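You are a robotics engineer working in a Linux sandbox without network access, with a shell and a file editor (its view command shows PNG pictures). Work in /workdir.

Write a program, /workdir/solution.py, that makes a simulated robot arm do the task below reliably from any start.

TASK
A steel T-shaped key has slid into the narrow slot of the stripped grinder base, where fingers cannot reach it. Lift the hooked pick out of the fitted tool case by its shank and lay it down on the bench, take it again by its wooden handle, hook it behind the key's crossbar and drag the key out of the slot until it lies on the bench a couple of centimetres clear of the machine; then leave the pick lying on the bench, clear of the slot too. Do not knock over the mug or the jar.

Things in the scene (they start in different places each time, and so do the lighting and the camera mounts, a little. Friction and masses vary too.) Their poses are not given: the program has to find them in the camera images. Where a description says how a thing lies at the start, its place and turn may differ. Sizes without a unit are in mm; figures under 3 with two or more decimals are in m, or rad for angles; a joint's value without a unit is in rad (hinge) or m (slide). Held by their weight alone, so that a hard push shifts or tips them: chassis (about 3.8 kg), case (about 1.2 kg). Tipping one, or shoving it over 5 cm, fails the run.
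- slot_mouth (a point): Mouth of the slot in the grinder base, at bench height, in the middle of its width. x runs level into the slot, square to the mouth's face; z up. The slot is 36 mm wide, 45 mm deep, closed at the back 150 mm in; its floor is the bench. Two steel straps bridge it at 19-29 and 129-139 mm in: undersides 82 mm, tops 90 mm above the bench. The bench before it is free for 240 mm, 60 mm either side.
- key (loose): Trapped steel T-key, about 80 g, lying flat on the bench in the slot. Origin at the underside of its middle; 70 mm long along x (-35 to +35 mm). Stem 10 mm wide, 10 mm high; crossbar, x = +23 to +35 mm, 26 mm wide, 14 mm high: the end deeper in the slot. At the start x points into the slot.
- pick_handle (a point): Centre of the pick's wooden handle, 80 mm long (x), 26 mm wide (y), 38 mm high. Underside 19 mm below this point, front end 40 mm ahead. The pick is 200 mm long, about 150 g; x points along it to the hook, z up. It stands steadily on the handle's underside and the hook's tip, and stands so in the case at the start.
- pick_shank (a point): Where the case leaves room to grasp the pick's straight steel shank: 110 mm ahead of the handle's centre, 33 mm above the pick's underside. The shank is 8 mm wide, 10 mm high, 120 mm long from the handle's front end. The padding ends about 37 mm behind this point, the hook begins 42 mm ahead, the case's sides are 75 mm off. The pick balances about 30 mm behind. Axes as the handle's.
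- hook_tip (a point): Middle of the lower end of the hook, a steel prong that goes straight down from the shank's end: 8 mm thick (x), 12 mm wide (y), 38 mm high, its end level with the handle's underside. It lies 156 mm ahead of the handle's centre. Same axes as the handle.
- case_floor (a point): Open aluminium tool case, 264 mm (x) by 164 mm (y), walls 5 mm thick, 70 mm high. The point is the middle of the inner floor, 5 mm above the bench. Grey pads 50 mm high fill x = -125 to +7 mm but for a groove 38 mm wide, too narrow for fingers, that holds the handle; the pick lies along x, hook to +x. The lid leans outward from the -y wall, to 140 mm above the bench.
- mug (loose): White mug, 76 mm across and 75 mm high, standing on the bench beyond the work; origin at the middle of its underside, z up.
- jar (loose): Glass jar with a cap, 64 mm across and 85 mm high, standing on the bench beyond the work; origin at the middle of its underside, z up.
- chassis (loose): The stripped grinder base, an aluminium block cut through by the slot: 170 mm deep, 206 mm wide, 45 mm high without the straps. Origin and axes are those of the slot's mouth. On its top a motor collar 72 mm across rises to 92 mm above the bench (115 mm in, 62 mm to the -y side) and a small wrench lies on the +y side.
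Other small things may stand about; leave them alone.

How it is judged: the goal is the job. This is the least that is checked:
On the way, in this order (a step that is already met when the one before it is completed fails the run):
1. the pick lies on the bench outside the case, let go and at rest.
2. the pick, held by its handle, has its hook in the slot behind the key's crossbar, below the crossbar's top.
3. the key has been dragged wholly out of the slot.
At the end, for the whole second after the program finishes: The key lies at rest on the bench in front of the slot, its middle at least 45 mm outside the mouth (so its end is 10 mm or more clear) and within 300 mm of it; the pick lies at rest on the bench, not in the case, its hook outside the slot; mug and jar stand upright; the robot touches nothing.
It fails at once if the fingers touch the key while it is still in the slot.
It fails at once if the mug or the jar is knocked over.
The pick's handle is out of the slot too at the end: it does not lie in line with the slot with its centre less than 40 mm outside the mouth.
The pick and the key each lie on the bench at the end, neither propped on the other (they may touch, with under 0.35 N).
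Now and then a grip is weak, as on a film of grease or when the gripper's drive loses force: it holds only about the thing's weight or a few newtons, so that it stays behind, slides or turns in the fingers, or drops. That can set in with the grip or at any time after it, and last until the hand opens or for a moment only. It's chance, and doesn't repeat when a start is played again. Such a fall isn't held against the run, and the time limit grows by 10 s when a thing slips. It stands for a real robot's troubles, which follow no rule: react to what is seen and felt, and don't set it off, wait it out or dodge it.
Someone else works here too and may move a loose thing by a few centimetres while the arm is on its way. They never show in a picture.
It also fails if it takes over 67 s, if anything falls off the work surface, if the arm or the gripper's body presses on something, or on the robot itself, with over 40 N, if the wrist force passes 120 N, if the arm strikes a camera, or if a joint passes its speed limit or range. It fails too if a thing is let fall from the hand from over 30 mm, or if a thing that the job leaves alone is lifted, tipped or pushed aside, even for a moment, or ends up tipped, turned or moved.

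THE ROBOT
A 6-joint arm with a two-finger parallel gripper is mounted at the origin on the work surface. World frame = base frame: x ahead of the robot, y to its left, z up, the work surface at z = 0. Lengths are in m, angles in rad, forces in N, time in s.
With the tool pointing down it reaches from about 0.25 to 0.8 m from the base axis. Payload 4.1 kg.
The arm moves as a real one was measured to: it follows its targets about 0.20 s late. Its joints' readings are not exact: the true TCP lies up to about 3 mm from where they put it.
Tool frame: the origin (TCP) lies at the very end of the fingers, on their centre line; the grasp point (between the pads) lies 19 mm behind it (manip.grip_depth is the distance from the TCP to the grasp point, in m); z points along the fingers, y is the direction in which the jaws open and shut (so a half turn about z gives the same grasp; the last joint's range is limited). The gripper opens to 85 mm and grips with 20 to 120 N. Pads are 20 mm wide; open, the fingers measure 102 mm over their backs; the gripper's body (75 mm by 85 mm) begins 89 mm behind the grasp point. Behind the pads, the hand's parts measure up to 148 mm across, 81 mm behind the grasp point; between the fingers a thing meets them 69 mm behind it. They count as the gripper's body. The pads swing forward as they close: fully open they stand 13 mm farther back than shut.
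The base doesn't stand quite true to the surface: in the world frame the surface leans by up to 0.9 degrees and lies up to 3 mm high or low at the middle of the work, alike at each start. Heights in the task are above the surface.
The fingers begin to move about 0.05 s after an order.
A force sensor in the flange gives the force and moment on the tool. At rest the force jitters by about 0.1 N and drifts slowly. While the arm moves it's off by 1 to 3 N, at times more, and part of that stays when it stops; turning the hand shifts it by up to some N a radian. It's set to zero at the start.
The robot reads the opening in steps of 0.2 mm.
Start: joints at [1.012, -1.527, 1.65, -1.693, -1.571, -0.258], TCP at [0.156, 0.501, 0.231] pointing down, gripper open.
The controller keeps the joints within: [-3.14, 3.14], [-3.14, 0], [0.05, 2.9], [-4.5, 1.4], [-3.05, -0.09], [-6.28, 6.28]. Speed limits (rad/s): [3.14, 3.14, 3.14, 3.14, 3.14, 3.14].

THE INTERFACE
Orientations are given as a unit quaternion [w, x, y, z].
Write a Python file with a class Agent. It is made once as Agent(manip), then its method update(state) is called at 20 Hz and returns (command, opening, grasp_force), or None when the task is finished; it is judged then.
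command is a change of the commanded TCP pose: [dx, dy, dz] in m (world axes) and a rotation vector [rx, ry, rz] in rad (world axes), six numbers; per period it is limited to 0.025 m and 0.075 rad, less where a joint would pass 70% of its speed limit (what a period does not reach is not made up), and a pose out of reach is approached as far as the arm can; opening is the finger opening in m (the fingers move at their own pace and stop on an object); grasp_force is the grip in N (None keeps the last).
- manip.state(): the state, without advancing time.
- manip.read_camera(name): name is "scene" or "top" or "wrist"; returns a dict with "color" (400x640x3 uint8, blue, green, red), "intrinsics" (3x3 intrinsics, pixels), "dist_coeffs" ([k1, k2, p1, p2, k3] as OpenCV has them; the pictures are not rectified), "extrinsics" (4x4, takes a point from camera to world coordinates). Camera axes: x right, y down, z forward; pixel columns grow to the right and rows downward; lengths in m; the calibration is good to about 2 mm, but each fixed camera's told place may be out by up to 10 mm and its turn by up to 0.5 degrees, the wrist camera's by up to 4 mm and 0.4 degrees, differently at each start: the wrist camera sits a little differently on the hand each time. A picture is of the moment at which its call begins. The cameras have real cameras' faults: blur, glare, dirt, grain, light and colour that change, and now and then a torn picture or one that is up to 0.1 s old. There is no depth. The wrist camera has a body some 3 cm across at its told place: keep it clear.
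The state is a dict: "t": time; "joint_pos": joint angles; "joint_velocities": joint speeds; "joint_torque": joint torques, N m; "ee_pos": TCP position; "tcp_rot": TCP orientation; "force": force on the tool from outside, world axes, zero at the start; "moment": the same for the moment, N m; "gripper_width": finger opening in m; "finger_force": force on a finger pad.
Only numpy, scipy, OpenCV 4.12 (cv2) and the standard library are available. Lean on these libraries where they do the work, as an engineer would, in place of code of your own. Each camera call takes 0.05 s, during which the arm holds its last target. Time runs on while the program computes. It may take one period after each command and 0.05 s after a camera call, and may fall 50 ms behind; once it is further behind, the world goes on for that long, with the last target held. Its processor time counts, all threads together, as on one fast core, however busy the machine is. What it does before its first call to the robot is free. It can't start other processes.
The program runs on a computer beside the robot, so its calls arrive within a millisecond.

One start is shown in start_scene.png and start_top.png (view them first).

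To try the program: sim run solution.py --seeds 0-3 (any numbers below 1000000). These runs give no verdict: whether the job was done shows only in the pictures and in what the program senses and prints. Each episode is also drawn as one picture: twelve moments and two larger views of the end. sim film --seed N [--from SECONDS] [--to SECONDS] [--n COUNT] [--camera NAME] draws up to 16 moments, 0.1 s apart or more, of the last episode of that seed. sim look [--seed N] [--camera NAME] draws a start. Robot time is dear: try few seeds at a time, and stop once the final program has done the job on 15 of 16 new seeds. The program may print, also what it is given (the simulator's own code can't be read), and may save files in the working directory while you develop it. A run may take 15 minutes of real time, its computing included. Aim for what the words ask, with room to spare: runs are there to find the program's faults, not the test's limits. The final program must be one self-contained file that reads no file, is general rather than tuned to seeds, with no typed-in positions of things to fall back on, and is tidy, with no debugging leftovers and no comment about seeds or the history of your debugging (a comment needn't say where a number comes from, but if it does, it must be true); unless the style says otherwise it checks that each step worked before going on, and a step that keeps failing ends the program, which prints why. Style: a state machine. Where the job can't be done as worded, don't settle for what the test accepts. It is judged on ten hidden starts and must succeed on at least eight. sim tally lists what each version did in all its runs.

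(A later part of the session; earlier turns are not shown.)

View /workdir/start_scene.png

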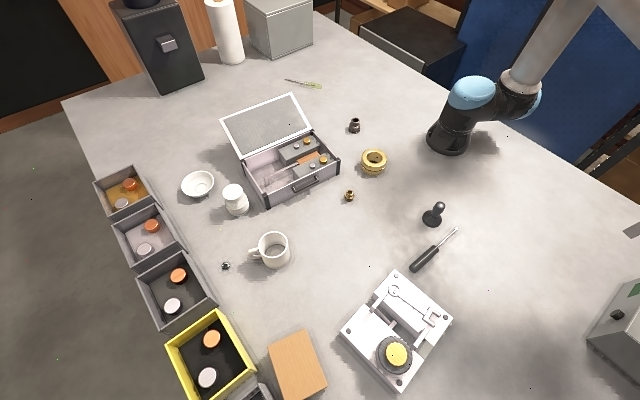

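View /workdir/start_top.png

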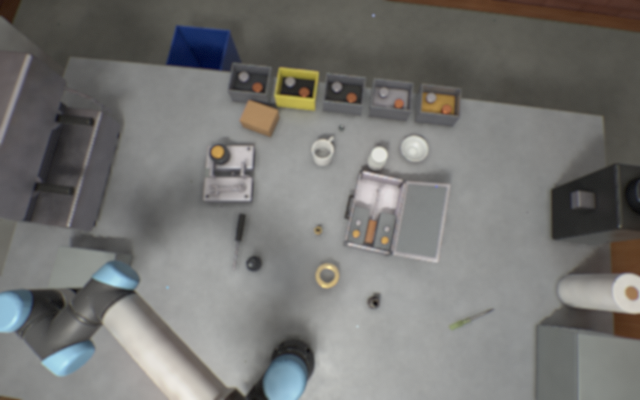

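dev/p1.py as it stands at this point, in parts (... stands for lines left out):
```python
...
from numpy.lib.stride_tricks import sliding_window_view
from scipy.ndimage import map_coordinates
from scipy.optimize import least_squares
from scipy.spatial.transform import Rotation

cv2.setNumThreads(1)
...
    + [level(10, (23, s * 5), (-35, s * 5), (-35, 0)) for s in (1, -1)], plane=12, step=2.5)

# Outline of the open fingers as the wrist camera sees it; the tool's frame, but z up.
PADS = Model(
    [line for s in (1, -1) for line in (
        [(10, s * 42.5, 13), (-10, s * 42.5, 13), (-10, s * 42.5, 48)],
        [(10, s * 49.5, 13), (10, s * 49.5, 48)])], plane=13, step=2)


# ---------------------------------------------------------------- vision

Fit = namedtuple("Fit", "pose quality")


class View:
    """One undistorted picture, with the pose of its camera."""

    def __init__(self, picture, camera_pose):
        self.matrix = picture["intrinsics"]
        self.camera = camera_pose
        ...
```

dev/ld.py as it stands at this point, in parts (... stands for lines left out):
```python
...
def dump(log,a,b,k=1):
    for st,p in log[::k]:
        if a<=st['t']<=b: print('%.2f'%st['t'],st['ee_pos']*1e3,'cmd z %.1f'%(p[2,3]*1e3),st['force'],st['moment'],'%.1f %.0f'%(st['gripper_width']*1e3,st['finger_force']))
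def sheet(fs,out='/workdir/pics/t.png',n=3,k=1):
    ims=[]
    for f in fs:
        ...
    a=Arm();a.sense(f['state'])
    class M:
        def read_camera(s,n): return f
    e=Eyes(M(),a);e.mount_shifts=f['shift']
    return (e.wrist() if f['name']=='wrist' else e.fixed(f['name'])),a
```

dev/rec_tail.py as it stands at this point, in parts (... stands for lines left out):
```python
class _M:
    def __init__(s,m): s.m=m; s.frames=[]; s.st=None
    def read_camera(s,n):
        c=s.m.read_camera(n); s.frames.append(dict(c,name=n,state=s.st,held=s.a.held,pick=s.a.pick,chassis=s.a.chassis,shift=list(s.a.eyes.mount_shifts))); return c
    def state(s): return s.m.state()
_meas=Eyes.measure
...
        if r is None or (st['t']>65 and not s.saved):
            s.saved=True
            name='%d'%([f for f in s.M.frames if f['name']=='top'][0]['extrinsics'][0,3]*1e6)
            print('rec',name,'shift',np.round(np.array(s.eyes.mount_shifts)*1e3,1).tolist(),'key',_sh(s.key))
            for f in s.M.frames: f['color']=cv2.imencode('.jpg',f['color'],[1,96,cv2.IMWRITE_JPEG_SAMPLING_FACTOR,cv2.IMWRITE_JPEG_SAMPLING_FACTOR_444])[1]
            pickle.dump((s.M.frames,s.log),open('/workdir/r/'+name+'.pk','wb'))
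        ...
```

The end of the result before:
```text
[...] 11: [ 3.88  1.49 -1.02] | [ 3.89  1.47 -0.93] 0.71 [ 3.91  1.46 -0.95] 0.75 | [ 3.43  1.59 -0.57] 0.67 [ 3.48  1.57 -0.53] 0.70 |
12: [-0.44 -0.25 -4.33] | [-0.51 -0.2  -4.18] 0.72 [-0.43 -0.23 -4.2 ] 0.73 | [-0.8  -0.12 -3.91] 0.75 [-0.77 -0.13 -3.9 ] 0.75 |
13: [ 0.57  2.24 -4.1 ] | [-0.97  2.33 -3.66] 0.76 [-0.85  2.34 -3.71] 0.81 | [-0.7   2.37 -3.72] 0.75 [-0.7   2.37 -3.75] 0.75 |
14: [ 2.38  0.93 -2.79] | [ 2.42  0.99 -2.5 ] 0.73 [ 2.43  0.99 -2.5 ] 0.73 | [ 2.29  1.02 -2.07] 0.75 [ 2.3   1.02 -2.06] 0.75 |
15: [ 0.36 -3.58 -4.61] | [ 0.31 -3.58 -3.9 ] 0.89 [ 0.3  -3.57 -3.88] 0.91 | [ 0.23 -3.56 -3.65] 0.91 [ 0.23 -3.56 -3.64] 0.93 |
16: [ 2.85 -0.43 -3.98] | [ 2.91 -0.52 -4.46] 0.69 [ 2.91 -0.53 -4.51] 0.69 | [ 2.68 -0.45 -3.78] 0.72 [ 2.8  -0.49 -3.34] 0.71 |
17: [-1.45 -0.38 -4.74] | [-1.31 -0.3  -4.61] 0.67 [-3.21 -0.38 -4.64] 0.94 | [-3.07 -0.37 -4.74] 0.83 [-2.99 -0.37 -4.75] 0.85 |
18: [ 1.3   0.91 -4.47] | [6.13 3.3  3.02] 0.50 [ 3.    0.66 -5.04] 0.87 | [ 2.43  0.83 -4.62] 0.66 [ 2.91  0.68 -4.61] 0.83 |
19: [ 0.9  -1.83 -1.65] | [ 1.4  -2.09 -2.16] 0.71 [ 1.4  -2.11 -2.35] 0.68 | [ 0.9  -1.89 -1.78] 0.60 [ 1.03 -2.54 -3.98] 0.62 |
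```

```bash
cd /workdir; python3 - <<'E'
s=open('dev/p1.py').read()
a=s.index("PADS = Model("); b=s.index("# ---------------------------------------------------------------- vision")
s=s[:a]+'''PADS = Model(
    [line for s in (1, -1) for line in (
        [(9, s * 42.5, 15.5), (-11, s * 42.5, 15.5), (-11, s * 42.5, 50)],
        [(9, s * 49.5, 15.5), (9, s * 49.5, 50)])], plane=15.5, step=2)

# Ground plans as discs (x, y, radius), for telling whether there is room.
KEY_PLAN = np.array([(x, 0, 6) for x in range(-30, 21, 10)] + [(29, -6, 9), (29, 6, 9)]) * MM
SHANK_PLAN = np.array([(x, 0, 8) for x in range(50, 161, 12)]) * MM
PICK_PLAN = np.vstack([SHANK_PLAN, np.array([(x, 0, 17) for x in range(-28, 29, 14)]) * MM])
HAND_PLAN = np.array([(0, y, 25) for y in (-38, 0, 38)]) * MM
HELD_PLAN = np.vstack([PICK_PLAN, HAND_PLAN])  # with the hand on the handle
REST_PLAN = np.vstack([HELD_PLAN, HAND_PLAN * [1, 0.8, 1] + [SHANK_GRASP[0, 3], 0, 0]])  # or on the shank


'''+s[b:]
s=s.replace("from scipy.spatial.transform import Rotation","from scipy.spatial.transform import Rotation, Slerp")
open('dev/p1.py','w').write(s)
E
cat > dev/consts.py <<'E'

# The robot
OPEN = 85 * MM
NEAREST, FARTHEST = 0.3, 0.76  # comfortable reach
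CAMERA_SIDE = 11 * MM  # the wrist camera sits this far to the left of the fingers' centre line
ACCELERATION, TURN_SPEED, TURN_ACCELERATION = 1.5, 1.2, 5.0
TRAVEL_HEIGHT = 180 * MM  # the empty hand clears the case's lid

# The pick
HOOK_BACK = 152 * MM  # from the handle's centre to the face of the hook that pulls
HOOK_THICKNESS, PICK_HEIGHT, HANDLE_FRONT = 8 * MM, 38 * MM, 39.5 * MM
SHANK_GRASP = pose(92 * MM, 0, 14 * MM)  # as near the balance point as the padding allows
HANDLE_GRASP = pose(0, 0, 7 * MM)
CASE_FROM_PICK = pose(66 * MM)
CASE_FLOOR = 5 * MM

# The work, measured from the slot's mouth
STAND_OFF = 35 * MM  # the hook's back waits this far before the slot
CARRY_HEIGHT = 100 * MM  # over the case's wall, the mug and the jar
PASS_HEIGHT = 22 * MM  # over the key's crossbar
DRAG_HEIGHT = 4 * MM
STRAP_X, STRAP_ROOM = 19 * MM, 76 * MM  # the pick's top stays this low under the first strap
STEEPEST = 0.68  # pitch that holds the handle above things standing before the slot
HOOK_GAP = 12 * MM  # the hook comes down this far behind the crossbar
DEEPEST = 136 * MM
KEY_CLEARANCE = 28 * MM
KEY_BENDS = (0, 3, -3, 6, -6, 8.5, -8.5)  # curvatures, 1/m, along which the key can still be pushed

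RETRIES = 3
E
cat > dev/p2.py <<'E'


def best_of(fits, least):
    best = max(fits, key=lambda fit: fit.quality, default=None)
    return best.pose if best is not None and best.quality >= least else None


def fit_chassis(view, near):
    return view.refine(CHASSIS, view.search(CHASSIS, near, 60 * MM, 0.25, 2.5 * MM).pose, reaches=(6, 4, 2.5))


def fit_pick(view, near, reach, turn):
    rough = view.search(PICK, near, reach, turn, 1.5 * MM)
    close = view.search(PICK, rough.pose, (5 * MM, 2 * MM), 0.02, 0.7 * MM)
    return Fit(view.refine(PICK, close.pose, free=(0, 1, 3), reaches=(4, 2.5)).pose, rough.quality)


def fit_key(view, near, reach, turn):
    rough = view.search(KEY, near, reach, turn, 1 * MM)
    return Fit(view.refine(KEY, rough.pose, free=(0, 1, 3), reaches=(3, 2.5)).pose, rough.quality)


def hide_pick(view, pick):
    view.hide(apply(pick, box((40, 163), (-8, 8), (0, 38))))
    view.hide(apply(pick, box((-43, 43), (-16, 16), (0, 38))))


class Eyes:
    """The cameras, and the wrist camera's calibration."""

    def __init__(self, manip, arm):
        self.manip, self.arm = manip, arm
        self.pads = Fit(np.eye(4), 0.55)  # where the told camera pose wrongly puts the fingers

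    def fixed(self, name):
        picture = self.manip.read_camera(name)
        return View(picture, picture["extrinsics"])

    def wrist(self):
        picture = self.manip.read_camera("wrist")
        hand = self.arm.hand
        view = View(picture, hand @ relative(hand @ self.pads.pose, picture["extrinsics"]))
        half = self.arm.width / 2 / MM
        for side in (1, -1):
            view.hide(apply(hand, box((-13, 11), (side * (half - 1.5), side * (half + 9)), (3, 60))))
            view.hide(apply(hand, box((-20, 15), (side * half, side * (half + 16)), (50, 100))))
            view.hide(apply(hand, box((-20, 18), (side * half, side * (half + 35)), (80, 100))))
        return view

    def calibrate(self):
        """Find where the wrist camera really sits from where it sees the wide-open fingers."""
        picture = self.manip.read_camera("wrist")
        view = View(picture, relative(self.arm.hand, picture["extrinsics"]))
        for z in (-4 * MM, -1.5 * MM, 1.5 * MM, 4 * MM):
            rough = view.search(PADS, pose(z=z), 6 * MM, 0, 0.5 * MM)
            fit = view.refine(PADS, rough.pose, free=(0, 1, 2), reaches=(3, 2.5))
            if fit.quality > self.pads.quality and np.linalg.norm(fit.pose[:3, 3]) < 6 * MM:
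                self.pads = fit

    def spot_chassis(self, views):
        """Rough pose of the chassis, looked for around each yellow disc."""
        return best_of([view.search(CHASSIS, where @ pose(*-COLLAR[:2]), 12 * MM, np.pi, 3 * MM, COLLAR)
                        for view in views for where, length, width, yellowness in view.warm_blobs(COLLAR[2])
                        if width > 30 * MM and length < 65 * MM and yellowness > 0.5], 0.33)

    def spot_pick(self, views):
        """Rough pose of the pick, looked for around each brown bar."""
        return best_of([view.search(PICK, where @ pose(yaw=yaw), 10 * MM, 0.15, 2 * MM, np.zeros(2))
                        for view in views for where, length, width, yellowness in view.warm_blobs(PICK.plane)
                        if 50 * MM < length < 105 * MM and width < 0.62 * length and yellowness < 0.5
                        and np.linalg.norm(where[:2, 3]) < 0.8
                        for yaw in (0, np.pi)], 0.15)

    def watch_chassis(self, near):
        """Pose of the chassis as the scene camera has it; good for telling how far it has moved."""
        view = self.fixed("scene")
        fit = view.search(CHASSIS, near, 60 * MM, 0.25, 3 * MM)
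        return best_of([view.refine(CHASSIS, fit.pose, free=(0, 1, 3), reaches=(3, 2))], 0.55)

    def measure(self, fitter, least):
        """The pose on which two wrist pictures agree, so that one faulty picture does no harm."""
        found = []
        for _ in range(4):
            fit = fitter(self.wrist())
            if fit.quality < least:
                continue
            for earlier in found:
                distance, turn = apart(earlier, fit.pose)
                if distance < 2.5 * MM and turn < 0.04:
                    step = relative(earlier, fit.pose)
                    return earlier @ pose(*step[:3, 3] / 2, yaw_of(step) / 2)
            found.append(fit.pose)
        return None

    def handle_front(self, held):
        """Where along the held pick wood gives way to steel in the picture, or None."""
        view = self.wrist()
        xs = np.arange(15, 70, 0.25) * MM
        lines = [view.project(apply(self.arm.hand @ held, box(xs / MM, [y], [PICK_HEIGHT / MM]))) for y in (-2, 0, 2)]
        warmth = cv2.remap(view.features[..., 1], np.float32(lines), None, cv2.INTER_LINEAR).mean(axis=0)
        steel, wood = np.percentile(warmth, (10, 90))
        if wood - steel < 0.08:
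            return None
        return xs[np.cumsum(warmth - (steel + wood) / 2).argmax()]


class Bench:
    """Map of the bench around the slot's mouth.  What has not been seen counts as taken."""

    CELL, RADIUS = 2 * MM, 0.5

    def __init__(self, chassis):
        self.frame = chassis
        self.taken = np.ones((2 * round(self.RADIUS / self.CELL) + 1,) * 2, bool)
        self.distance = None

    def update(self, view, chassis):
        """The bench is plain, so whatever shows sharp edges is taken to stand on it."""
        light = np.log(cv2.GaussianBlur(cv2.medianBlur(view.color, 3), (0, 0), 1) + 15)
        light = light @ np.float32([0.25, 0.5, 0.25])
        slopes = [cv2.Sobel(light, -1, *order, scale=1000 / 8).astype(np.int16) for order in ((1, 0), (0, 1))]
        outline = cv2.dilate(cv2.Canny(*slopes, 32, 48, L2gradient=True), np.ones((2, 2)))
        # The chassis and the shadow it throws are left out; resting places allow for it separately.
        cv2.fillConvexPoly(outline, cv2.convexHull(np.int32(view.project(
            apply(chassis, box((-45, 175), (-112, 112), (0,)))))), 0)
        seen = view.rectify(view.clear, self.frame, self.RADIUS, self.CELL) > 0
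        self.taken[seen] = view.rectify(outline, self.frame, self.RADIUS, self.CELL)[seen] > 40
        self.distance = cv2.distanceTransform(np.uint8(~self.taken), cv2.DIST_L2, 5) * self.CELL

    def room(self, poses, plan):
        """For each pose, the gap between the plan's discs and the nearest thing."""
        centres = place_plan(relative(self.frame, poses), plan)
        cells = np.clip(np.round((centres + self.RADIUS) / self.CELL).astype(int), 0, len(self.taken) - 1)
        return (self.distance[cells[..., 1], cells[..., 0]] - plan[:, 2]).min(axis=1)


def place_plan(poses, plan):
    """Centres (x, y) of the plan's discs for each of the poses."""
    poses = np.asarray(poses)
    return plan[:, :2] @ poses[:, :2, :2].transpose(0, 2, 1) + poses[:, None, :2, 3]


def box_room(frame, xs, ys, poses, plan):
    """For each pose, the gap between the plan's discs and a rectangle in `frame`."""
    low, high = np.transpose([xs, ys]) * MM
    centres = place_plan(relative(frame, poses), plan)
    return (np.linalg.norm(centres - np.clip(centres, low, high), axis=2) - plan[:, 2]).min(axis=1)


# ---------------------------------------------------------------- motion

class Arm:
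    """Motions as generators of commands.  `hand` is the tool's frame turned so that z is up."""

    def __init__(self):
        self.target = None
        self.opening, self.grip = OPEN, None

    def sense(self, state):
        tool = pose(*state["ee_pos"])
        tool[:3, :3] = Rotation.from_quat(state["tcp_rot"], scalar_first=True).as_matrix()
        self.hand = tool @ DOWN
        self.time = state["t"]
        self.force, self.moment = np.array(state["force"]), np.array(state["moment"])
        self.width = state["gripper_width"]
        if self.target is None:
            self.target = self.hand

    @staticmethod
    def change(start, end):
        return end[:3, 3] - start[:3, 3], Rotation.from_matrix(end[:3, :3] @ start[:3, :3].T).as_rotvec()

    def command(self, target):
        command = np.concatenate(self.change(self.target, target))
        self.target = target
        return command, self.opening, self.grip

    def wait(self, seconds):
        for _ in range(round(seconds / PERIOD)):
            yield self.command(self.target)

    def steps(self, path, speed, eased=True):
        """The targets, one per period, that lead from the present target through the poses of `path`."""
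        path = np.array([self.target, *path])
        lengths, turns = np.linalg.norm([self.change(a, b) for a, b in zip(path[:-1], path[1:])], axis=2).T
        times = np.r_[0, np.cumsum(np.maximum(lengths / speed, turns / TURN_SPEED) + 1e-6)]
        pace = np.ones(int(np.ceil(times[-1] / PERIOD)))
        if eased:
            ramp = (lengths.sum() / ACCELERATION + turns.sum() / TURN_ACCELERATION) / (len(pace) * PERIOD)
            pace = np.convolve(pace, np.hanning(3 + int(ramp / PERIOD))[1:-1])
        at = np.minimum(np.cumsum(pace) / pace.sum(), 1) * times[-1]
        targets = np.tile(np.eye(4), (len(at), 1, 1))
        targets[:, :3, :3] = Slerp(times, Rotation.from_matrix(path[:, :3, :3]))(at).as_matrix()
        targets[:, :3, 3] = np.transpose([np.interp(at, times, path[:, axis, 3]) for axis in range(3)])
        return targets

    def follow(self, path, speed=0.4, stop=None, within=0.4 * MM):
        """Go through the poses until `within` of the last.  Returns False if `stop()` ended the move."""
        for _ in range(3):
            targets = self.steps(path, speed)
            for count, target in enumerate([*targets, *[path[-1]] * 20]):
                if stop and stop():
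                    for back in self.steps([self.hand], 0.48, eased=False):
                        yield self.command(back)
                    yield from self.wait(0.25)
                    return False
                shift, turn = np.linalg.norm(self.change(self.hand, path[-1]), axis=1)
                if count >= len(targets) and shift < within and turn < 5 * within:
                    return True
                yield self.command(target)
            self.target, path = self.hand, path[-1:]  # the controller left out part of the way
        raise Failure("the arm does not reach its target")

    def move(self, goal, **how):
        return (yield from self.follow([goal], **how))

    def fingers(self, opening, grip=None):
        """Open or close, and wait for the fingers to stop."""
        self.opening, self.grip = opening, grip
        yield from self.wait(0.15)
        for _ in range(30):
            before = self.width
            yield from self.wait(0.1)
            if abs(self.width - before) < 0.3 * MM:
                break

    def pushed(self, limit):
        """A test for the force having changed by more than `limit` from now."""
        before = self.force
        return lambda: np.linalg.norm(self.force - before) > limit


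# ---------------------------------------------------------------- the job

# How the pick is held before the slot: the place of the hook's back from the mouth, the height of
# the hook's lowest edge, the pitch (handle up) and the yaw.
Stance = namedtuple("Stance", "x y z pitch yaw", defaults=(0.0, 0.0, 0.0))


def between(first, last, count=12):
    return [Stance(*values) for values in np.linspace(first, last, count)]


def under_strap(x, y, z, steepest, yaw=0.0):
    """The steepest stance, up to `steepest`, in which the shank passes under the strap."""
    pitch = np.linspace(0, steepest, 80)
    top = z + HOOK_THICKNESS * np.sin(pitch) + PICK_HEIGHT / np.cos(pitch) + (x - STRAP_X) * np.tan(pitch)
    return Stance(x, y, z, pitch[top <= STRAP_ROOM].max(initial=0), yaw)


class Failure(Exception):
    """A step cannot be done."""


class Agent:
    def __init__(self, manip):
        self.arm = Arm()
        self.eyes = Eyes(manip, self.arm)
        self.chassis = self.pick = self.case = None  # poses in the world
        self.key = None  # pose from the mouth
        self.watched = None  # the chassis as the scene camera had it when it was last measured
        self.bench = None
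        self.held = None  # the pick's pose in the hand
        self.front = None  # where the handle's front showed when it was gripped
        self.looked = 0.0
        self.way_in = self.way_out = None  # stances
        self.setbacks = Counter()
        self.machine = self.run()

    def update(self, state):
        self.arm.sense(state)
        return next(self.machine, None)

    def run(self):
        state = self.survey
        try:
            while state is not None:
                print(f"{self.arm.time:5.1f} s  {state.__name__}")
                state = yield from state()
        except Failure as failure:
            print(f"Giving up: {failure}.")

    def setback(self, reason, state):
        """Note a failed step and name the state to go on with; the same failure too often ends the job."""
        print(f"{self.arm.time:5.1f} s  setback: {reason}")
        self.setbacks[reason] += 1
        if self.setbacks[reason] > RETRIES:
            raise Failure(f"{reason}, {RETRIES + 1} times")
        return state

    # ---- states: looking

    def survey(self):
        yield from self.arm.wait(0.1)
        self.eyes.calibrate()
        views = [self.eyes.fixed("scene"), self.eyes.fixed("top")]
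        self.chassis, self.pick = self.eyes.spot_chassis(views), self.eyes.spot_pick(views)
        if self.chassis is None or self.pick is None:
            return self.setback("the fixed cameras do not find both the chassis and the pick", self.survey)
        return self.map_bench

    def map_bench(self):
        if not (yield from self.look_at_chassis(-90 * MM, 340 * MM)):
            return self.setback("the wrist camera does not find the chassis", self.survey)
        self.bench = Bench(self.chassis)
        self.bench.update(self.eyes.wrist(), self.chassis)
        self.pick[2, 3] = self.chassis[2, 3] + CASE_FLOOR
        return self.measure_pick

    def measure_key(self):
        if not (yield from self.look_at_chassis(0, 260 * MM)):
            return self.setback("the wrist camera does not find the chassis", self.measure_key)
        key = self.eyes.measure(
            lambda view: fit_key(view, self.chassis @ pose(35 * MM), (80 * MM, 12 * MM), 0.3), 0.45)
        if key is None:
            return self.setback("the key is not seen in the slot", self.inspect)
        self.key = relative(self.chassis, key)
        return self.measure_pick

    def measure_pick(self):
        yield from self.look_from(self.pick @ pose(60 * MM, -CAMERA_SIDE, 200 * MM))
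        pick = self.eyes.measure(lambda view: fit_pick(view, self.pick, 55 * MM, 0.4), 0.45)
        if pick is None:
            return self.setback("the wrist camera does not find the pick", self.find_pick)
        self.pick = pick
        if self.case is None:
            self.case = pick @ CASE_FROM_PICK
        if self.in_case(pick):
            return self.grasp_shank
        return self.measure_key if self.key is None else self.grasp_handle

    def find_pick(self):
        yield from self.look_from(self.pick @ pose(0, -CAMERA_SIDE, 320 * MM))
        pick = self.eyes.spot_pick([self.eyes.wrist(), self.eyes.fixed("scene"), self.eyes.fixed("top")])
        if pick is None:
            return self.setback("no camera finds the pick", self.find_pick)
        self.pick = pose(z=self.chassis[2, 3]) @ pick
        return self.measure_pick

    # ---- states: out of the case

    def grasp_shank(self):
        fault = yield from self.grasp(SHANK_GRASP, width=8 * MM, grip=40.0, opening=44 * MM, hover=70 * MM)
        return self.setback(fault, self.measure_pick) if fault else self.lay_down

    def lay_down(self):
        self.follow_chassis()
        if not (yield from self.put_down(Stance(-STAND_OFF, 0))):
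            return self.dropped
        return self.measure_key

    # ---- states: out of the slot

    def grasp_handle(self):
        fault = yield from self.grasp(HANDLE_GRASP, width=26 * MM, grip=60.0, opening=52 * MM, hover=95 * MM)
        if fault:
            return self.setback(fault, self.measure_pick)
        fronts = [self.eyes.handle_front(self.held) for _ in range(3)]
        fronts = [front for front in fronts if front is not None]
        if not fronts or abs(np.median(fronts) - HANDLE_FRONT) > 8 * MM:
            yield from self.arm.fingers(52 * MM)
            return self.setback("the handle is not where it should be in the fingers", self.measure_pick)
        self.held = pose(np.median(fronts) - HANDLE_FRONT) @ self.held
        self.front = HANDLE_FRONT
        return self.line_up

    def line_up(self):
        """Lift the pick and bring its hook before the mouth, high enough to pass over the key."""
        if self.follow_chassis():
            yield from self.arm.fingers(52 * MM)
            return self.setback("the chassis has been moved", self.measure_key)
        self.plan_pull()
        here = self.stance()
        lifted = yield from self.go([here._replace(z=PASS_HEIGHT)], speed=0.12, stop=self.lost, within=3 * MM)
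        if not lifted or self.slipped(now=True):
            if not (yield from self.set_down(here)):
                return self.dropped
            return self.setback("the pick slipped when lifted by its handle", self.measure_key)
        if not self.in_slot(self.pick) and not (yield from self.carry(self.way_in[0])):
            return self.dropped
        if self.slipped(now=True):
            return self.setback("the pick slipped on the way to the slot", self.put_back)
        return self.insert

    def insert(self):
        pushed, reached = self.arm.pushed(8), self.stance().x
        path = [stance for stance in self.way_in[:-1] if stance.x > reached] + self.way_in[-1:]
        if not (yield from self.go(path, speed=0.13, stop=lambda: pushed() or self.slipped(), within=1 * MM)):
            return self.setback("the pick slipped or was stopped on its way in", self.withdraw)
        return self.hook

    def hook(self):
        """Lower the hook behind the crossbar."""
        moment = self.arm.moment
        landed = lambda: np.linalg.norm(self.arm.moment - moment) > 0.45
        path = between(self.way_in[-1], self.way_out[0], 4)
        if not (yield from self.go(path, speed=0.04, stop=landed, within=1 * MM)) and self.stance().z > 7 * MM:
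            return self.setback("the hook came down on the key", self.withdraw)
        return self.drag

    def drag(self):
        pushed = self.arm.pushed(15)
        flat = self.way_out[-1].pitch == 0  # then the pick can be put down anywhere for a fresh grip
        stop = lambda: pushed() or (self.slipped() if flat else self.lost())
        if (yield from self.go(self.way_out, speed=0.09, stop=stop, within=1 * MM)):
            return self.park
        if not flat:
            return self.setback("the key jams", self.withdraw)
        if not (yield from self.set_down(self.stance())):
            return self.dropped
        return self.setback("the pick slipped or the key jammed while dragging", self.measure_key)

    def park(self):
        """Take the hook off the crossbar and lay the pick down beside the key."""
        end = self.way_out[-1]
        self.key = pose(end.x, end.y, 0, end.yaw) @ pose(-35 * MM)
        yield from self.go([end._replace(x=end.x + 5 * MM)], speed=0.05, within=1.5 * MM)
        if not (yield from self.put_down(end)):
            return self.dropped
        return self.inspect

    def inspect(self):
        if not (yield from self.look_at_chassis(-90 * MM, 300 * MM)):
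            return self.setback("the wrist camera does not find the chassis", self.inspect)
        pick = self.eyes.measure(lambda view: fit_pick(view, self.pick, 30 * MM, 0.2), 0.3)
        if pick is None:
            return self.setback("the pick is not seen where it was put", self.find_pick)
        self.pick = pick

        def fitter(view):
            hide_pick(view, pick)
            return fit_key(view, self.chassis @ pose(-65 * MM), (50 * MM, 35 * MM), 0.7)

        key = self.eyes.measure(fitter, 0.4)
        if key is None:
            return self.setback("the key is not seen in front of the slot", self.measure_key)
        self.key = relative(self.chassis, key)
        clearance = -apply(self.key, KEY.points)[:, 0].max()
        if clearance < 16 * MM or self.in_slot(pick):
            return self.setback("the key or the pick is not clear of the machine", self.measure_pick)
        print(f"Done: the key lies {clearance / MM:.0f} mm clear of the machine.")
        return None

    # ---- states: recovery

    def withdraw(self):
        """Back out of the slot the way the hook goes in."""
        if self.lost():
            return self.dropped
        reached = self.stance().x
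        path = [stance for stance in self.way_in[:0:-1] if stance.x < reached + 5 * MM] + self.way_in[:1]
        yield from self.go(path, speed=0.1, stop=self.lost, within=2 * MM)
        return self.put_back

    def put_back(self):
        """Lay the pick down, to look again and take a fresh grip."""
        if not (yield from self.put_down(self.stance())):
            return self.dropped
        return self.measure_key

    def dropped(self):
        self.note_pick()
        self.key = None
        yield from self.arm.fingers(44 * MM)
        return self.setback("the pick slipped out of the fingers", self.measure_pick)

    # ---- steps shared by the states

    def look_from(self, hand):
        climb = TRAVEL_HEIGHT - self.arm.target[2, 3]
        if climb > 0:
            yield from self.arm.move(pose(z=climb) @ self.arm.target, speed=0.35, within=60 * MM)
        self.arm.opening = OPEN
        yield from self.arm.move(hand)

    def look_at_chassis(self, x, height):
        """Measure the chassis from above its slot, looking again if it is not where it was thought to be."""
        for _ in range(2):
            yield from self.look_from(self.chassis @ pose(x, -CAMERA_SIDE, height))
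            self.eyes.calibrate()
            chassis = self.eyes.measure(lambda view: fit_chassis(view, self.chassis), 0.55)
            if chassis is None:
                x += 50 * MM
                continue
            distance, self.chassis = apart(self.chassis, chassis)[0], chassis
            if distance < 20 * MM:
                self.watched = self.eyes.watch_chassis(chassis)
                return True
        return False

    def follow_chassis(self):
        """If the scene camera shows that the chassis has been moved, move its pose along and say so."""
        for _ in range(2):  # a second picture has to confirm it
            now = self.eyes.watch_chassis(self.chassis)
            if now is None or self.watched is None:
                return False
            distance, turn = apart(self.watched, now)
            if distance < 5 * MM and turn < 0.03:
                return False
        self.chassis, self.watched = self.chassis @ relative(self.watched, now), now
        return True

    def grasp(self, grasp, width, grip, opening, hover):
        """Close the fingers on the pick at `grasp`.  Returns what went wrong, if anything."""
        self.arm.opening = opening
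        yield from self.arm.move(self.pick @ grasp @ pose(z=hover), within=0.7 * MM)
        pick = self.eyes.measure(lambda view: fit_pick(view, self.pick, (15 * MM, 10 * MM), 0.06), 0.3)
        if pick is None or apart(pick, self.pick)[0] > 7 * MM:
            return "the pick has been moved"
        self.pick = pick
        if not (yield from self.arm.move(pick @ grasp, speed=0.1, stop=self.arm.pushed(8), within=1.5 * MM)):
            return "the fingers met something on their way down"
        yield from self.arm.fingers(0.0, grip)
        if not -5 * MM < self.arm.width - width < 2 * MM:  # the fingers give a little
            yield from self.arm.fingers(opening)
            return "the fingers did not close on the pick"
        self.held, self.front = np.linalg.inv(grasp), None
        return None

    def lost(self):
        return self.arm.width < 2 * MM

    def slipped(self, now=False):
        """Whether the handle has moved in the fingers; looks a few times a second, or `now`."""
        if self.lost():
            return True
        if not now and self.arm.time < self.looked + 0.2:
            return False
        self.looked = self.arm.time
        for _ in range(3):
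            front = self.eyes.handle_front(self.held)
            print("front", front) if front is None or abs(front - self.front) > 0.6 * MM else None
            if front is not None and abs(front - self.front) < 1.1 * MM:
                return False
        return True

    def go(self, stances, **how):
        return (yield from self.arm.follow(self.poses(stances) @ np.linalg.inv(self.held), **how))

    def carry(self, goal):
        """Bring the pick to `goal`, no higher than the things on the way demand.  False if it is lost."""
        start = self.stance()
        sweep = self.poses(between(start._replace(pitch=0), goal._replace(pitch=0), 40))
        height, pitch = CARRY_HEIGHT, 0.0
        if min(self.bench.room(sweep, SHANK_PLAN).min(), self.chassis_room(sweep, SHANK_PLAN).min()) > 3 * MM:
            height = PASS_HEIGHT
            if max(start.pitch, goal.pitch) > 0 or self.bench.room(sweep, HELD_PLAN).min() < 0:
                pitch = STEEPEST
        print("carry", height, pitch, np.round(goal, 3))
        stances = [start, start._replace(z=height, pitch=pitch), goal._replace(z=height, pitch=pitch), goal]
        for first, last in zip(stances[:-1], stances[1:]):
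            speed = 0.35 if height == CARRY_HEIGHT and last is stances[2] else 0.2
            if np.abs(np.subtract(first, last)).max() > 1 * MM and not (yield from self.go(
                    between(first, last), speed=speed, stop=self.lost, within=6 * MM)):
                return False
        return True

    def put_down(self, near):
        """Lay the pick on a free place of the bench.  Returns False if it is lost on the way."""
        place = self.resting_place(near)
        return (yield from self.carry(place._replace(z=PASS_HEIGHT))) and (yield from self.set_down(place))

    def set_down(self, place):
        """Lower the pick until the bench is felt, and let go.  Returns False if it is lost before."""
        self.arm.grip = 25.0  # lets a pick that has turned in the fingers turn back
        if self.stance().z > 7 * MM:
            pushed = self.arm.pushed(10)
            yield from self.go([place._replace(z=6 * MM)], speed=0.08, stop=lambda: self.lost() or pushed(),
                               within=2.5 * MM)
        if self.lost():
            return False
        felt = not (yield from self.go([place._replace(z=-8 * MM)], speed=0.012, stop=self.arm.pushed(4.5)))
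        print("touch", felt, self.stance().z / MM)
        self.note_pick()
        yield from self.arm.fingers(self.arm.width + 20 * MM)
        return True

    def note_pick(self):
        """Take the pick to stand on the bench below where it was held."""
        self.pick = self.poses([self.stance()._replace(z=0, pitch=0)])[0]

    # ---- planning

    def poses(self, stances):
        """The pick's poses in the world."""
        x, y, z, pitch, yaw = np.transpose(stances)
        frames = np.tile(np.eye(4), (len(x), 1, 1))
        frames[:, :3, :3] = Rotation.from_euler("ZY", np.c_[yaw, pitch]).as_matrix()
        frames[:, :3, 3] = np.c_[x, y, z + HOOK_THICKNESS * np.sin(pitch)]
        return self.chassis @ frames @ pose(-HOOK_BACK)

    def stance(self):
        """The stance in which the hand has the pick now."""
        hook = relative(self.chassis, self.arm.target @ self.held @ pose(HOOK_BACK))
        pitch = round(-np.arcsin(hook[2, 0]), 2)
        return Stance(hook[0, 3], hook[1, 3], hook[2, 3] - HOOK_THICKNESS * np.sin(pitch), pitch, yaw_of(hook))

    def chassis_room(self, poses, plan):
        return box_room(self.chassis, (0, 170), (-103, 103), poses, plan)

    def resting_place(self, near):
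        """A place close to `near` with room for the pick, and for the hand to take it again."""
        grid = np.meshgrid(np.arange(-300, 1, 12) * MM - 33 * MM, np.arange(-240, 241, 12) * MM, 0.0, 0.0,
                           np.radians(np.arange(-105, 106, 7.5)))
        stances = np.stack(grid, axis=-1).reshape(-1, 5)
        poses = self.poses(stances)
        ends = place_plan(poses, np.array([(0, 0), (HOOK_BACK, 0)]))
        radii = np.linalg.norm(ends, axis=2)
        room = np.minimum(self.bench.room(poses, REST_PLAN), self.chassis_room(poses, REST_PLAN) + 5 * MM)
        room[(radii.min(axis=1) < NEAREST) | (radii.max(axis=1) > FARTHEST)] = -1
        if self.key is not None and self.key[0, 3] < 30 * MM:
            room = np.minimum(room, box_room(self.chassis @ self.key, (-35, 35), (-13, 13), poses, PICK_PLAN) + 8 * MM)
            room = np.minimum(room, box_room(self.chassis @ self.key, (-35, 35), (-13, 13), poses, HAND_PLAN))
        wanted = place_plan(self.poses([near._replace(pitch=0)]), np.array([(0, 0), (HOOK_BACK, 0)]))
        detour = np.linalg.norm(ends - wanted, axis=2).mean(axis=1)
        best = (np.minimum(room, 22 * MM) - 0.07 * detour).argmax()
        print("rest", np.round(stances[best], 3), room[best])
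        if room[best] < -10 * MM:
            raise Failure("there is no free place on the bench for the pick")
        return Stance(*stances[best])

    def plan_pull(self):
        """Plan the hook's way in over the key and its way out, around and over whatever stands there."""
        depth = min(apply(self.key, KEY.points)[:, 0].max() + HOOK_GAP, DEEPEST)
        leeway = 2 * MM if depth > HOOK_BACK - 45 * MM else 8 * MM  # less if the handle enters the slot too
        line = np.clip(apply(self.key, [35 * MM, 0, 0])[1], -leeway, leeway)

        def key_way(bend):
            """Poses of the key as it runs straight, then bends once its stem is out."""
            balance, way = pose(min(depth - 26 * MM, 25 * MM), line), []
            while not way or apply(way[-1], KEY.points)[:, 0].max() > -KEY_CLEARANCE:
                way.append(balance @ pose(-9 * MM))
                balance = balance @ pose(-2 * MM, yaw=2 * MM * bend)
            return np.array(way)

        rooms = [self.bench.room(self.chassis @ key_way(bend), KEY_PLAN).min() for bend in KEY_BENDS]
        bend = KEY_BENDS[np.minimum(rooms, 8 * MM).argmax()]
        side = np.sign(bend) * 3 * MM  # pushing off centre helps the key turn
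        hooks = [key @ pose(35 * MM, side) for key in key_way(bend)]
        out = [(x, line + side, 0.0) for x in np.arange(depth, hooks[0][0, 3] + MM, -5 * MM)]
        out += [(hook[0, 3], hook[1, 3], yaw_of(hook)) for hook in hooks]
        for steepest in (0.0, STEEPEST):
            self.way_in = [under_strap(x, line + side, PASS_HEIGHT, steepest)
                           for x in np.linspace(min(-STAND_OFF, depth), depth, 30)]
            self.way_out = [under_strap(x, y, DRAG_HEIGHT, steepest, yaw) for x, y, yaw in out]
            if self.bench.room(self.poses(self.way_in + self.way_out), HELD_PLAN).min() > 0:
                break
        print("pull", np.round(rooms, 3), bend, steepest, depth, line)

    def in_slot(self, pick):
        x, y, _ = apply(relative(self.chassis, pick), [HOOK_BACK + HOOK_THICKNESS, 0, 0])
        return x > -5 * MM and abs(y) < 18 * MM

    def in_case(self, pick):
        x, y, _ = apply(relative(self.case, pick), [80 * MM, 0, 0])
        return abs(x) < 132 * MM and abs(y) < 82 * MM
E
sed -i 's/shift=list(s.a.eyes.mount_shifts)/pads=tuple(s.a.eyes.pads)/; s/np.round(np.array(s.eyes.mount_shifts)\*1e3,1).tolist()/_sh(s.eyes.pads.pose),s.eyes.pads.quality/' dev/rec_tail.py
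sed -i "s/e.mount_shifts=f\['shift'\]/e.pads=Fit(*f['pads'])/" dev/ld.py
sh dev/build.sh
cat > dev/plan.py <<'E'
import sys,time; sys.path.insert(0,'dev')
from ld import *
ims=[]
for l in open('L.txt'):
    if not l.startswith('seed'): continue
    D=pickle.load(open('L/%s.pk'%l.split()[-1],'rb'))
    v,a=eyes_view(dict(D['wrist'],name='wrist',state=D['state'],pads=(pose(*-D['shift'][0]),1)))
    print(l.split()[1]); A=Agent(None); A.chassis=D['chassis']; A.bench=Bench(A.chassis); t=time.process_time(); A.bench.update(v,A.chassis)
    r1=A.resting_place(Stance(-STAND_OFF,0)); t=time.process_time()-t; A.key=pose(.055); A.plan_pull(); e=A.way_out[-1]; A.key=pose(e.x,e.y,0,e.yaw)@pose(-.035); r2=A.resting_place(e)
    im=np.clip(v.rectify(v.color,A.chassis,.5,.001),0,255); im=(255*(im/255)**.6).astype('u1')
    tk=cv2.resize(A.bench.taken.astype('u1'),(1001,1001),interpolation=0)>0; im[tk]=im[tk]*.4+np.array([0,0,100])
    for P,plan,col in((A.poses([r1]),REST_PLAN,(0,255,0)),(A.poses([r2]),HELD_PLAN,(255,0,0)),([A.chassis@A.key],KEY_PLAN,(0,255,255))):
        for c,d in zip(place_plan(relative(A.chassis,np.array(P)),plan)[0],plan): cv2.circle(im,tuple(np.int32(c*1e3+500).tolist()),int(d[2]*1e3),col,1)
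    im=np.ascontiguousarray(im[260:740,170:550][::-1,::-1].transpose(1,0,2))
    cv2.putText(im,l.split()[1]+' p%.1f'%e.pitch,(5,25),0,.9,(0,255,255),2); ims.append(im)
print(t)
cv2.imwrite('pics/t.png',np.vstack([np.hstack(ims[i:i+4]) for i in range(0,20,4)]))
E
python3 dev/plan.py | paste - - - -
```

View /workdir/pics/t.png

```text
0:	rest [-0.07 -0.01  0.    0.   -1.44] 0.021000003814697264	pull [-0. -0. -0. -0. -0. -0. -0.] 0 0.68 0.102 0.0	rest [-0.03 -0.24  0.    0.   -0.92] 0.023000002831220626
1:	rest [-0.03  0.    0.    0.   -0.65] 0.02453799396753311	pull [-0. -0. -0. -0. -0. -0. -0.] 0 0.68 0.102 0.0	rest [-0.13 -0.02  0.    0.   -1.7 ] 0.022544194936752318
2:	rest [-0.03  0.    0.    0.    0.52] 0.024803847577293345	pull [0.01 0.01 0.01 0.01 0.01 0.01 0.01] 0 0.68 0.102 0.0	rest [-0.03 -0.04  0.    0.    0.26] 0.02152211662197351
3:	rest [-0.03  0.01  0.    0.    0.39] 0.024456722804932277	pull [0. 0. 0. 0. 0. 0. 0.] 0 0.68 0.102 0.0	rest [-0.03 -0.04  0.    0.    0.13] 0.022302139305486218
4:	rest [-0.03  0.    0.    0.    0.  ] 0.02399999999999994	pull [-0. -0. -0. -0. -0. -0. -0.] 0 0.68 0.102 0.0	rest [-0.04  0.06  0.    0.    0.39] 0.022834593884423004
5:	rest [-0.03  0.07  0.    0.    0.52] 0.023362795263528822	pull [-0.01 -0.01 -0.01 -0.01 -0.01 -0.01 -0.01] 0 0.68 0.102 0.0	rest [-0.03  0.08  0.    0.    0.52] 0.022944191843271254
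6:	rest [-0.03  0.    0.    0.    0.  ] 0.024000000000000025	pull [-0. -0. -0. -0. -0. -0. -0.] 0 0.68 0.102 0.0	rest [-0.04  0.06  0.    0.    0.39] 0.022834593884423146
7:	rest [-0.04  0.    0.    0.    0.  ] 0.022575198113918303	pull [0. 0. 0. 0. 0. 0. 0.] 0 0.68 0.102 0.0	rest [-0.04 -0.06  0.    0.   -0.39] 0.02283459388442304
8:	rest [-0.06 -0.01  0.    0.    0.13] 0.015793795138597487	pull [-0. -0. -0. -0. -0. -0. -0.] 0 0.68 0.102 0.0	rest [-0.03 -0.02  0.    0.    0.  ] 0.010575196146965025
9:	rest [-0.03  0.05  0.    0.    0.26] 0.024204445042265602	pull [ 0.  0.  0.  0.  0. -0.  0.] 0 0.68 0.102 0.0	rest [-0.04  0.06  0.    0.    0.39] 0.022834593884423115
10:	rest [-0.03  0.14  0.    0.    0.79] 0.02535659298300743	pull [ 0.01  0.01  0.01 -0.    0.01 -0.01  0.01] 0 0.68 0.102 0.0	rest [-0.13 -0.02  0.    0.   -1.83] 0.019459664391638997
11:	rest [-0.04 -0.11  0.    0.   -0.52] 0.021737994998693465	pull [-0.01 -0.01 -0.01 -0.01 -0.01 -0.01 -0.01] 3 0.68 0.102 0.0	rest [-0.04 -0.11  0.    0.   -0.52] 0.021737994998693465
12:	rest [-0.03  0.    0.    0.    0.  ] 0.02399999999999997	pull [-0. -0. -0. -0. -0. -0. -0.] 0 0.68 0.102 0.0	rest [-0.04  0.06  0.    0.    0.39] 0.022834593884423007
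13:	rest [-0.03  0.    0.    0.    0.52] 0.021756595373153685	pull [-0. -0. -0. -0. -0. -0. -0.] 0 0.68 0.102 0.0	rest [-0.03 -0.05  0.    0.    0.26] 0.024204445042265602
14:	rest [-0.03  0.    0.    0.    0.  ] 0.023999999999999997	pull [0.01 0.01 0.01 0.01 0.01 0.01 0.01] 0 0.68 0.102 0.0	rest [-0.04 -0.06  0.    0.   -0.39] 0.022834593884423108
15:	rest [-0.03 -0.06  0.    0.   -0.79] 0.024956596076488494	pull [0. 0. 0. 0. 0. 0. 0.] 0 0.68 0.102 0.0	rest [-0.13 -0.05  0.    0.   -1.7 ] 0.021840381293069786
16:	rest [-0.03  0.    0.    0.    0.13] 0.02405133083175712	pull [0.01 0.01 0.01 0.01 0.01 0.01 0.01] 0 0.68 0.102 0.0	rest [-0.04 -0.06  0.    0.   -0.39] 0.022834593884423035
17:	rest [-0.03 -0.01  0.    0.    0.26] 0.012562794983386992	pull [-0. -0. -0. -0. -0. -0. -0.] 0 0.68 0.102 0.0	rest [-0.03 -0.04  0.    0.    0.13] 0.012562794983386992
18:	rest [-0.03  0.    0.    0.    0.  ] 0.024000000000000025	pull [0.01 0.01 0.01 0.01 0.01 0.01 0.01] 0 0.68 0.102 0.0	rest [-0.04 -0.06  0.    0.   -0.39] 0.022834593884423188
19:	rest [-0.03  0.05  0.    0.    0.52] 0.014975196123123168	pull [0. 0. 0. 0. 0. 0. 0.] 0 0.68 0.102 0.0	rest [-0.03  0.1   0.    0.   -1.18] 0.020968994498252867
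0.2271882630000004
```

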